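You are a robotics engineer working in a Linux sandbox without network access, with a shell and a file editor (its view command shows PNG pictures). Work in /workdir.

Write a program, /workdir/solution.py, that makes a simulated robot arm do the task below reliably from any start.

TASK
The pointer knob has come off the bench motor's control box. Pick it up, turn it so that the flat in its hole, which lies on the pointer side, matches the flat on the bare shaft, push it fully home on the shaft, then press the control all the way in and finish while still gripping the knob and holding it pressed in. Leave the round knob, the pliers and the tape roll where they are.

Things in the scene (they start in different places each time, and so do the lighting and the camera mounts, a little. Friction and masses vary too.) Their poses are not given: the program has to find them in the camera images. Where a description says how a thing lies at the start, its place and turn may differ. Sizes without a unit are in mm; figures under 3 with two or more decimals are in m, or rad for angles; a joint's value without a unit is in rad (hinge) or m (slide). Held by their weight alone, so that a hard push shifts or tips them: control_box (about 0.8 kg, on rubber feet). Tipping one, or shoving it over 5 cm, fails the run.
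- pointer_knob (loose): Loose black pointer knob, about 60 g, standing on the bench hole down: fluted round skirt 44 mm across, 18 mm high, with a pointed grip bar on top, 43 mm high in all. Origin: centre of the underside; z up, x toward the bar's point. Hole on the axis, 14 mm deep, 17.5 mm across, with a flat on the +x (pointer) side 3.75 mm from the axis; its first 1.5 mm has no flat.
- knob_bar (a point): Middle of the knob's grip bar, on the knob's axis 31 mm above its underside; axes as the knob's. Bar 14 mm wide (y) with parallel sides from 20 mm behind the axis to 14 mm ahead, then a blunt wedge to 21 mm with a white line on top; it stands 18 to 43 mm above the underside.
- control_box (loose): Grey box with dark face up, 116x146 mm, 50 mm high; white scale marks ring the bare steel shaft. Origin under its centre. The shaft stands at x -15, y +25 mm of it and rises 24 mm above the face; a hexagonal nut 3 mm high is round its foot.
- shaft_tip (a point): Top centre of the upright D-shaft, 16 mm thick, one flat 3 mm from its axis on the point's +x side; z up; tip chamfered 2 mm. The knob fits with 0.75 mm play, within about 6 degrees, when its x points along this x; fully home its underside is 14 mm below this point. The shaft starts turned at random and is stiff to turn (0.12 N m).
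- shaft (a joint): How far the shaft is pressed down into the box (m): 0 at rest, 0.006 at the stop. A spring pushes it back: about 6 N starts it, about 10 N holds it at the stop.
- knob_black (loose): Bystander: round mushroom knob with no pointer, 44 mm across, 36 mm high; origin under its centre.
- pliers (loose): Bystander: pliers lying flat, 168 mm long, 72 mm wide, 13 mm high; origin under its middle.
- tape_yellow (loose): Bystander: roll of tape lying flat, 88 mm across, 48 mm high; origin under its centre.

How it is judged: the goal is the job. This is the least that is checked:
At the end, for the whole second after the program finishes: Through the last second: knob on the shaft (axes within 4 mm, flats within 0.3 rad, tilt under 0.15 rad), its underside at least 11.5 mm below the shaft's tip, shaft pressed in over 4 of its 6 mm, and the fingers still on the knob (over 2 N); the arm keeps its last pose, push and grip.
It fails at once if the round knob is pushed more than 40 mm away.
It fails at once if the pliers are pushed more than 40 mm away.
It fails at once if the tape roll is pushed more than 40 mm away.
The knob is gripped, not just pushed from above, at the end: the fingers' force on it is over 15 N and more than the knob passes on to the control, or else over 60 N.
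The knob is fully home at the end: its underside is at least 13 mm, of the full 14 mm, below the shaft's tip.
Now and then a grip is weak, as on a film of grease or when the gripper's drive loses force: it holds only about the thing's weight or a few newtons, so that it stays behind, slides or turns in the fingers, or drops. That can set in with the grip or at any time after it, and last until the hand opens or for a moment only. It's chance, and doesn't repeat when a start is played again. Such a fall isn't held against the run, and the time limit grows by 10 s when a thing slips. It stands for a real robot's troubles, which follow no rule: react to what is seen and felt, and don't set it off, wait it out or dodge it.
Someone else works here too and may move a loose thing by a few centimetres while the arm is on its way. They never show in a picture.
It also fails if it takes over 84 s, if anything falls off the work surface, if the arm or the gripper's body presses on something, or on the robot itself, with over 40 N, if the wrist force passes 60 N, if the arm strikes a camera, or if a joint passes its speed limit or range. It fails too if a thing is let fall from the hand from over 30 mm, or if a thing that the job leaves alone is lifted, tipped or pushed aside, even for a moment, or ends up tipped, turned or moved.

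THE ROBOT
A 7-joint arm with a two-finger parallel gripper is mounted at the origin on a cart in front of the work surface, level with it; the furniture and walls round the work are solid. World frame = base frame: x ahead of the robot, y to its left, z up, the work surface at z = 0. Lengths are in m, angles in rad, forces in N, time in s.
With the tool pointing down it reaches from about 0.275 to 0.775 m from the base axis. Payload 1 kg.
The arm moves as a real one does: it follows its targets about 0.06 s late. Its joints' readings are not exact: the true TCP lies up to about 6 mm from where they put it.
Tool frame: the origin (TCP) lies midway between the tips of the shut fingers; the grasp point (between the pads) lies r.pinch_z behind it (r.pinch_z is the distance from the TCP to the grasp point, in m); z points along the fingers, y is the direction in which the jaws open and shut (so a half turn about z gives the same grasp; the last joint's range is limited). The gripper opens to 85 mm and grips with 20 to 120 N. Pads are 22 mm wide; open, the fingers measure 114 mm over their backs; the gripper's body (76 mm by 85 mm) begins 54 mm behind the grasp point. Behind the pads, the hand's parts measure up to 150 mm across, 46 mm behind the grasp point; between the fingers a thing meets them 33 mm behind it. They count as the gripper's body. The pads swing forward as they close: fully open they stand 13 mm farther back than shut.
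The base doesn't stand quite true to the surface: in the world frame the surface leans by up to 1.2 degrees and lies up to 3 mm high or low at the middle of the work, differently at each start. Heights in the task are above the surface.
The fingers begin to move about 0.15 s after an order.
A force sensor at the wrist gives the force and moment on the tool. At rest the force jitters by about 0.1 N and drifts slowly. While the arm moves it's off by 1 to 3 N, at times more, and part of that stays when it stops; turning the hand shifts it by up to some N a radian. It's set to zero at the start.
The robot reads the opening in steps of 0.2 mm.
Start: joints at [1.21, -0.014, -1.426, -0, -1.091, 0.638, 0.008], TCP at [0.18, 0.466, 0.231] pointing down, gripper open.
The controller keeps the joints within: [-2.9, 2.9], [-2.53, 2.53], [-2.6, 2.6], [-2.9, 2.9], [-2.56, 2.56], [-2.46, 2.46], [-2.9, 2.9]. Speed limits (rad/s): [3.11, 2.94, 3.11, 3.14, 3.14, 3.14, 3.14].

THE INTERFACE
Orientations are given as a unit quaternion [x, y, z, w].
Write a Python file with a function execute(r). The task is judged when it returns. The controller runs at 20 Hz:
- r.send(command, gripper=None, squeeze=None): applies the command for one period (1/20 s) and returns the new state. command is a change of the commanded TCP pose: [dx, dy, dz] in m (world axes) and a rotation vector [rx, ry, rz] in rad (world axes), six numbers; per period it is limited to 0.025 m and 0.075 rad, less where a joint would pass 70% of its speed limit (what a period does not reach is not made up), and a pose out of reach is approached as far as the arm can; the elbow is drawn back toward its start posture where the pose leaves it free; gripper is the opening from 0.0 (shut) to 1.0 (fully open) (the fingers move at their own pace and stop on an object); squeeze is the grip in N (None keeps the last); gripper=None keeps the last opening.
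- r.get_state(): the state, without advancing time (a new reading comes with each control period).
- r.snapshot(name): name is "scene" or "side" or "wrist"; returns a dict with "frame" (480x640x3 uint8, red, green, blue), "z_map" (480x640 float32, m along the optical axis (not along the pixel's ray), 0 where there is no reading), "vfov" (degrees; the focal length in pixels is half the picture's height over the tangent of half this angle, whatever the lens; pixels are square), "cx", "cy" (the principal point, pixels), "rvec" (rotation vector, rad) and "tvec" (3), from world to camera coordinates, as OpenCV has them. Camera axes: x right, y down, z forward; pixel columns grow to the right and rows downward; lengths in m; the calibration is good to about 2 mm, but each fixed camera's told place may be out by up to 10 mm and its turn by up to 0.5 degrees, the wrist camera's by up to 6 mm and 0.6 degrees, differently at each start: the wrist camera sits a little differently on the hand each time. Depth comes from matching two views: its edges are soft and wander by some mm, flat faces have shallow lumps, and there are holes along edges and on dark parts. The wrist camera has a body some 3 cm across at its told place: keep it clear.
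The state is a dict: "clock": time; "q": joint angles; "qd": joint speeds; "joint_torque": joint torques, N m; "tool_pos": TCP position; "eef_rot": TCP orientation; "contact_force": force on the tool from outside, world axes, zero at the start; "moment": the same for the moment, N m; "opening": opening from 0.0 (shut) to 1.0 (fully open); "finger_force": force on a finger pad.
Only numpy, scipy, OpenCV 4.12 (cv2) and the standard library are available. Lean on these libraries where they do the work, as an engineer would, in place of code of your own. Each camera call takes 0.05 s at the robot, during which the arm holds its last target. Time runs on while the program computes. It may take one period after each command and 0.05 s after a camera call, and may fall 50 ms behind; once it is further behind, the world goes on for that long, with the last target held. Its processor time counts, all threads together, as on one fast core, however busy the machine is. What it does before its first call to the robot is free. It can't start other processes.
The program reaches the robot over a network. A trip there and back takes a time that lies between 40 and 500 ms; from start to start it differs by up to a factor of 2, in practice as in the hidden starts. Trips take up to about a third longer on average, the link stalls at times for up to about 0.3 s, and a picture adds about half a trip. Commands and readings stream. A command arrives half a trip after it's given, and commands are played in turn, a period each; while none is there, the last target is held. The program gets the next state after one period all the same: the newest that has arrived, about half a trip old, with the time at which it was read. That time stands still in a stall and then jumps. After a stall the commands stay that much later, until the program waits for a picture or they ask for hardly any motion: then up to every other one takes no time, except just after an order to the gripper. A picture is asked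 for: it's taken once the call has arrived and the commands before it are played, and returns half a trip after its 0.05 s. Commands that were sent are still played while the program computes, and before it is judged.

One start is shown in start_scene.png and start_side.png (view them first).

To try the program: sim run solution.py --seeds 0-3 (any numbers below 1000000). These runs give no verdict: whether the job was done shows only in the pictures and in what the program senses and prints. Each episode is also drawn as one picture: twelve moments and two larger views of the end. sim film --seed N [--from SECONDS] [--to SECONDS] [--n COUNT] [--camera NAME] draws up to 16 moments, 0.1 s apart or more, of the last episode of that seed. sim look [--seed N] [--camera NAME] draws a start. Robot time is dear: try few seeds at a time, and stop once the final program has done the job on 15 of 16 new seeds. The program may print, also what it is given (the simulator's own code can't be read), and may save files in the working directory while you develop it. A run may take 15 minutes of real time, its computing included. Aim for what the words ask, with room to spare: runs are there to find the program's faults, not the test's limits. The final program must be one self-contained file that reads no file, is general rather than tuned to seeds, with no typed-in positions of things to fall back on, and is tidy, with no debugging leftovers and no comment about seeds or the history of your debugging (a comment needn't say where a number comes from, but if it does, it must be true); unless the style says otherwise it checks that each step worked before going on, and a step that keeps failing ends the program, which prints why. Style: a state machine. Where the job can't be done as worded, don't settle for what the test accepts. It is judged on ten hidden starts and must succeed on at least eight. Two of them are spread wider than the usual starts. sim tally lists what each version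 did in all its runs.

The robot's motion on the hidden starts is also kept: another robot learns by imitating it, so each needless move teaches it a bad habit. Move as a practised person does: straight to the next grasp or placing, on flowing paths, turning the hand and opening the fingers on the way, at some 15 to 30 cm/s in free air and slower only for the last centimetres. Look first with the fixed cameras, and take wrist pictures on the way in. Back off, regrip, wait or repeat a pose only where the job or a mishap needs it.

View /workdir/start_scene.png

View /workdir/start_side.png

```bash
cd /workdir; ls -la; sim --help; sim run --help; sim look --help; sim film --help; nproc; python3 -c "import sys,numpy,scipy,cv2;print(sys.version,numpy.__version__,scipy.__version__,cv2.__version__)"; python3 -c "import matplotlib"
```

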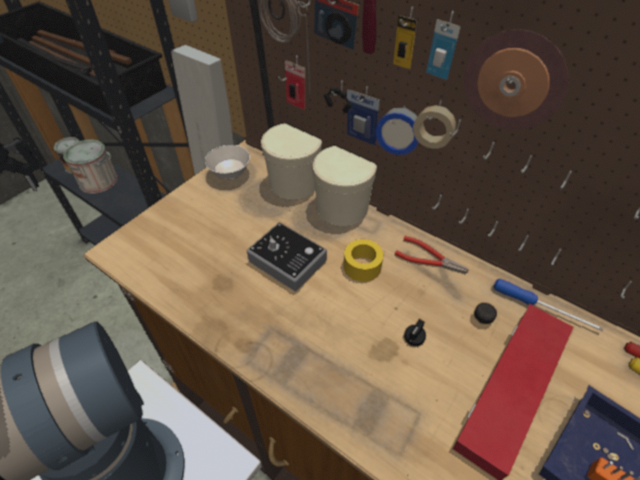

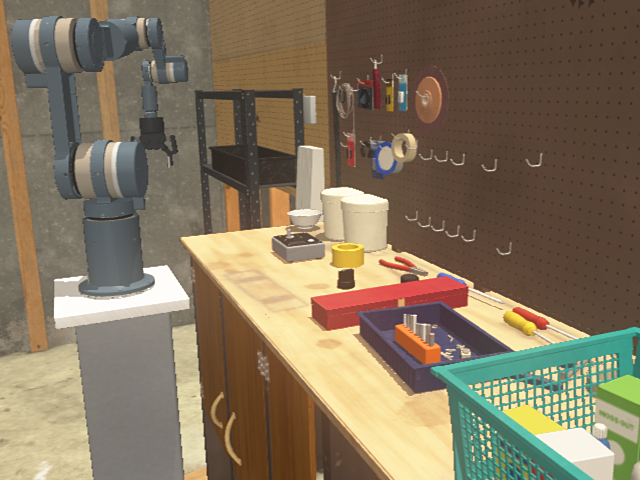

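```text
total 820
drwxr-xr-x  3 agent agent   4096 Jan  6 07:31 .
drwxr-xr-x 23 root  root    4096 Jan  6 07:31 ..
drwxr-xr-x  2 agent agent   4096 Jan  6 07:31 pics
-rw-r--r--  1 agent agent 397581 Jan  1  1970 start_scene.png
-rw-r--r--  1 agent agent 424481 Jan  1  1970 start_side.png
usage: sim [-h] {run,look,film,tally} ...

positional arguments:
  {run,look,film,tally}

options:
  -h, --help            show this help message and exit
usage: sim run [-h] [--seeds SEEDS] [--film] program

positional arguments:
  program

options:
  -h, --help     show this help message and exit
  --seeds SEEDS
  --film
usage: sim look [-h] [--seed SEED] [--camera CAMERA]

options:
  -h, --help       show this help message and exit
  --seed SEED
  --camera CAMERA
usage: sim film [-h] [--seed SEED] [--from START] [--to STOP] [--n N]
                [--camera CAMERA]

options:
  -h, --help       show this help message and exit
  --seed SEED
  --from START
  --to STOP
  --n N
  --camera CAMERA
4
3.13.15 (main, Aug  5 2026, 12:25:43) [GCC 15.3.0] 2.3.5 1.16.1 4.12.0
Traceback (most recent call last):
  File "<string>", line 1, in <module>
    import matplotlib
ModuleNotFoundError: No module named 'matplotlib'
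```

```bash
cd /workdir; mkdir -p d; cat > cap.py <<'E'
import numpy as np, pickle, time, os
def execute(r):
    s=r.get_state(); print(s, r.pinch_z, [a for a in dir(r) if not a.startswith('_')])
    out={}
    for n in ("scene","side","wrist"):
        out[n]=r.snapshot(n); print(n, r.get_state()['clock'], {k:v for k,v in out[n].items() if k not in('frame','z_map')})
    out['s']=s
    k=len(os.listdir('d'))
    pickle.dump(out,open(f'd/start{k}.pkl','wb'))
E
sim run cap.py --seeds 0-5; ls d pics; sim look --seed 0 --camera wrist
```

```text
seed 0: ran (2.74 s)
  peaks (forces smoothed over 0.04 s; joint_speed as a share of its limit): {'wrist_N': 0.02, 'joint_speed': 0.0}
  printed:
    {'clock': 0.0, 'q': array([ 1.20959989e+00, -1.37384907e-02, -1.42677440e+00,  5.77284650e-05,
           -1.09149003e+00,  6.38391673e-01,  7.60310888e-03]), 'qd': array([-9.88887895e-04, -3.69496092e-04, -9.41398597e-04,  1.64089629e-04,
            6.21225432e-04,  1.24239291e-03,  3.02647847e-06]), 'joint_torque': array([-9.20097930e-02, -2.89698634e+01,  2.89734377e+01, -1.31476426e+00,
            1.87489502e+00,  3.22276936e-02,  5.35186148e-03]), 'tool_pos': array([0.18010324, 0.466071  , 0.23067554]), 'eef_rot': array([ 8.24768713e-01,  5.65469832e-01, -5.59827480e-04,  3.55369273e-04]), 'contact_force': array([0., 0., 0.]), 'moment': array([-0.00147392, -0.00095338, -0.002217  ]), 'finger_force': 0.0, 'opening': 1.0003278688524588} 0.0187 ['Unreachable', 'get_state', 'pinch_z', 'send', 'snapshot']
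    scene 0.3333 {'vfov': 55.65571924362802, 'cx': 319.82423205668204, 'cy': 245.88031889092667, 'rvec': array([ 2.18152378, -1.10980857,  0.37882475]), 'tvec': array([-0.32252906,  0.38494018,  0.73835398])}
    side 0.825 {'vfov': 40.87005895222757, 'cx': 316.9018067881785, 'cy': 232.5065101180686, 'rvec': array([ 1.74296627, -0.37829139,  0.26276539]), 'tvec': array([-0.50625506,  0.1367336 ,  1.60573432])}
    wrist 1.3083 {'vfov': 56.73434435884513, 'cx': 318.12425115089957, 'cy': 241.33050491377205, 'rvec': array([-2.83021368,  0.52650921,  0.07213384]), 'tvec': array([-0.01664817,  0.44797288,  0.50845239])}
seed 1: ran (3.19 s)
  peaks (forces smoothed over 0.04 s; joint_speed as a share of its limit): {'wrist_N': 0.02, 'joint_speed': 0.0}
  printed:
    {'clock': 0.0, 'q': array([ 1.20960812e+00, -1.37467219e-02, -1.42677492e+00,  5.85757877e-05,
           -1.09149162e+00,  6.38401487e-01,  7.59895284e-03]), 'qd': array([-6.48402991e-04, -3.08782105e-05,  8.30658750e-04,  5.13680733e-04,
            9.59071632e-04,  9.39486104e-04,  4.16858657e-04]), 'joint_torque': array([-4.80165431e-01, -2.83217685e+01,  2.89785037e+01, -1.14384110e+00,
            1.95850034e+00, -2.21866430e-03,  5.31074254e-03]), 'tool_pos': array([0.18009786, 0.4660694 , 0.23067927]), 'eef_rot': array([ 8.24765172e-01,  5.65474995e-01, -5.61577783e-04,  3.56080745e-04]), 'contact_force': array([0., 0., 0.]), 'moment': array([ 0.00218776, -0.0050055 ,  0.00148093]), 'finger_force': 0.0, 'opening': 1.0003278688524588} 0.0187 ['Unreachable', 'get_state', 'pinch_z', 'send', 'snapshot']
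    scene 0.4083 {'vfov': 55.65571924362802, 'cx': 319.82423205668204, 'cy': 245.88031889092667, 'rvec': array([ 2.20248165, -1.09007071,  0.39533699]), 'tvec': array([-0.33290475,  0.41013121,  0.71686131])}
    side 1.0583 {'vfov': 40.87005895222757, 'cx': 316.9018067881785, 'cy': 232.5065101180686, 'rvec': array([ 1.78783713, -0.37863845,  0.25591057]), 'tvec': array([-0.51775415,  0.1184077 ,  1.60664318])}
    wrist 1.6917 {'vfov': 56.73434435884513, 'cx': 318.12425115089957, 'cy': 241.33050491377205, 'rvec': array([-2.83022174,  0.52649999,  0.07213526]), 'tvec': array([-0.01664198,  0.44797521,  0.50844759])}
seed 2: ran (3.5 s)
  peaks (forces smoothed over 0.04 s; joint_speed as a share of its limit): {'wrist_N': 0.07, 'joint_speed': 0.0}
  printed:
    {'clock': 0.0, 'q': array([ 1.20960301e+00, -1.37360143e-02, -1.42676428e+00,  5.72187101e-05,
           -1.09149160e+00,  6.38397612e-01,  7.60056669e-03]), 'qd': array([ 0.00043967,  0.00040888, -0.00067294, -0.00043596,  0.00143919,
           -0.00013233, -0.00018008]), 'joint_torque': array([ 2.66132897e-03, -3.63348631e+01,  3.65597535e+01, -1.29995350e+00,
            1.85866875e+00,  4.06480022e-02, -9.50125328e-04]), 'tool_pos': array([0.18010231, 0.46607232, 0.23067929]), 'eef_rot': array([ 8.24767135e-01,  5.65472133e-01, -5.59625240e-04,  3.55535384e-04]), 'contact_force': array([0., 0., 0.]), 'moment': array([ 0.00055098,  0.0028745 , -0.00156556]), 'finger_force': 0.0, 'opening': 1.0003278688524588} 0.0187 ['Unreachable', 'get_state', 'pinch_z', 'send', 'snapshot']
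    scene 0.4917 {'vfov': 55.65571924362802, 'cx': 319.82423205668204, 'cy': 245.88031889092667, 'rvec': array([ 2.19476633, -1.07931935,  0.40340953]), 'tvec': array([-0.33325488,  0.37367859,  0.73652494])}
    side 1.175 {'vfov': 40.87005895222757, 'cx': 316.9018067881785, 'cy': 232.5065101180686, 'rvec': array([ 1.73916417, -0.35899711,  0.26654143]), 'tvec': array([-0.51495133,  0.15322585,  1.60187966])}
    wrist 1.9333 {'vfov': 56.73434435884513, 'cx': 318.12425115089957, 'cy': 241.33050491377205, 'rvec': array([-2.83097126,  0.52665072,  0.07195105]), 'tvec': array([-0.01663682,  0.44842081,  0.50855945])}
seed 3: ran (3.07 s)
  peaks (forces smoothed over 0.04 s; joint_speed as a share of its limit): {'wrist_N': 0.05, 'joint_speed': 0.0}
  printed:
    {'clock': 0.0, 'q': array([ 1.20959258e+00, -1.37376287e-02, -1.42676582e+00,  5.20237377e-05,
           -1.09148669e+00,  6.38395512e-01,  7.60118520e-03]), 'qd': array([ 1.40041174e-04,  5.26146525e-04, -2.20727364e-04, -3.42471335e-04,
            8.57973065e-04, -1.01371354e-04, -3.64316974e-05]), 'joint_torque': array([ 5.19639062e-01, -3.62418666e+01,  3.65539651e+01, -1.00128378e+00,
            1.86605503e+00,  3.85886682e-02,  6.43846185e-03]), 'tool_pos': array([0.18011003, 0.46607176, 0.23067976]), 'eef_rot': array([ 8.24770493e-01,  5.65467240e-01, -5.55257175e-04,  3.55613872e-04]), 'contact_force': array([0., 0., 0.]), 'moment': array([-0.00145605, -0.00202417, -0.00309531]), 'finger_force': 0.0, 'opening': 1.0003278688524588} 0.0187 ['Unreachable', 'get_state', 'pinch_z', 'send', 'snapshot']
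    scene 0.4167 {'vfov': 55.65571924362802, 'cx': 319.82423205668204, 'cy': 245.88031889092667, 'rvec': array([ 2.21859641, -1.00892004,  0.43382409]), 'tvec': array([-0.33786783,  0.37015617,  0.72338639])}
    side 1.0083 {'vfov': 40.87005895222757, 'cx': 316.9018067881785, 'cy': 232.5065101180686, 'rvec': array([ 1.77464516, -0.32038924,  0.32513984]), 'tvec': array([-0.51956546,  0.07799975,  1.60431538])}
    wrist 1.5917 {'vfov': 56.73434435884513, 'cx': 318.12425115089957, 'cy': 241.33050491377205, 'rvec': array([-2.8309614 ,  0.52666348,  0.07194815]), 'tvec': array([-0.01664575,  0.44840962,  0.50856918])}
seed 4: ran (2.72 s)
  peaks (forces smoothed over 0.04 s; joint_speed as a share of its limit): {'wrist_N': 0.03, 'joint_speed': 0.0}
  printed:
    {'clock': 0.0, 'q': array([ 1.20960626e+00, -1.37483451e-02, -1.42677382e+00,  6.05122228e-05,
           -1.09149115e+00,  6.38400506e-01,  7.59649798e-03]), 'qd': array([-4.36203665e-04, -5.46987747e-04, -9.42274580e-04,  3.35273641e-04,
            5.70039310e-04, -4.33156641e-05, -9.35818126e-05]), 'joint_torque': array([-3.31143963e-01, -3.53410868e+01,  2.89725116e+01, -1.34359350e+00,
            1.95496506e+00,  2.37698908e-03, -2.31164642e-03]), 'tool_pos': array([0.1800983 , 0.46607028, 0.23068065]), 'eef_rot': array([ 8.24764919e-01,  5.65475365e-01, -5.60416079e-04,  3.54104152e-04]), 'contact_force': array([0., 0., 0.]), 'moment': array([ 0.00574929, -0.00412938,  0.00617408]), 'finger_force': 0.0, 'opening': 1.0003278688524588} 0.0187 ['Unreachable', 'get_state', 'pinch_z', 'send', 'snapshot']
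    scene 0.3167 {'vfov': 55.65571924362802, 'cx': 319.82423205668204, 'cy': 245.88031889092667, 'rvec': array([ 2.23363003, -1.1091019 ,  0.39515787]), 'tvec': array([-0.33053696,  0.39934535,  0.74914392])}
    side 0.8 {'vfov': 40.87005895222757, 'cx': 316.9018067881785, 'cy': 232.5065101180686, 'rvec': array([ 1.77631178, -0.35153112,  0.29181399]), 'tvec': array([-0.52501873,  0.13416453,  1.60429276])}
    wrist 1.2667 {'vfov': 56.73434435884513, 'cx': 318.12425115089957, 'cy': 241.33050491377205, 'rvec': array([-2.8302224 ,  0.5265044 ,  0.07213326]), 'tvec': array([-0.01664217,  0.44797254,  0.50844651])}
seed 5: ran (3.23 s)
  peaks (forces smoothed over 0.04 s; joint_speed as a share of its limit): {'wrist_N': 0.02, 'joint_speed': 0.0}
  printed:
    {'clock': 0.0, 'q': array([ 1.20960329e+00, -1.37356151e-02, -1.42677717e+00,  5.49336955e-05,
           -1.09148833e+00,  6.38391696e-01,  7.59577423e-03]), 'qd': array([-4.88312147e-04, -9.80742969e-04,  2.38549652e-04, -1.33195041e-05,
           -1.48805652e-04, -8.78036256e-04, -3.61928440e-04]), 'joint_torque': array([-1.23315240e-01, -2.91843652e+01,  2.89679265e+01, -1.33674678e+00,
            1.84672843e+00,  4.12535461e-02,  7.73372996e-03]), 'tool_pos': array([0.18010262, 0.46607078, 0.23067288]), 'eef_rot': array([ 8.24765802e-01,  5.65474074e-01, -5.60662369e-04,  3.57631310e-04]), 'contact_force': array([0., 0., 0.]), 'moment': array([-0.00048588,  0.00130055,  0.00208479]), 'finger_force': 0.0, 'opening': 1.0003278688524588} 0.0187 ['Unreachable', 'get_state', 'pinch_z', 'send', 'snapshot']
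    scene 0.4083 {'vfov': 55.65571924362802, 'cx': 319.82423205668204, 'cy': 245.88031889092667, 'rvec': array([ 2.15428493, -1.10347433,  0.41321463]), 'tvec': array([-0.31977743,  0.4200325 ,  0.700135  ])}
    side 1.1 {'vfov': 40.87005895222757, 'cx': 316.9018067881785, 'cy': 232.5065101180686, 'rvec': array([ 1.74350667, -0.35282595,  0.24797358]), 'tvec': array([-0.49624967,  0.13691001,  1.61539439])}
    wrist 1.7167 {'vfov': 56.73434435884513, 'cx': 318.12425115089957, 'cy': 241.33050491377205, 'rvec': array([-2.83021234,  0.52650785,  0.07213496]), 'tvec': array([-0.01664218,  0.44798426,  0.50844219])}
6 run
d:
start0.pkl
start1.pkl
start2.pkl
start3.pkl
start4.pkl
start5.pkl

pics:
picture: /workdir/pics/look_1.png
```

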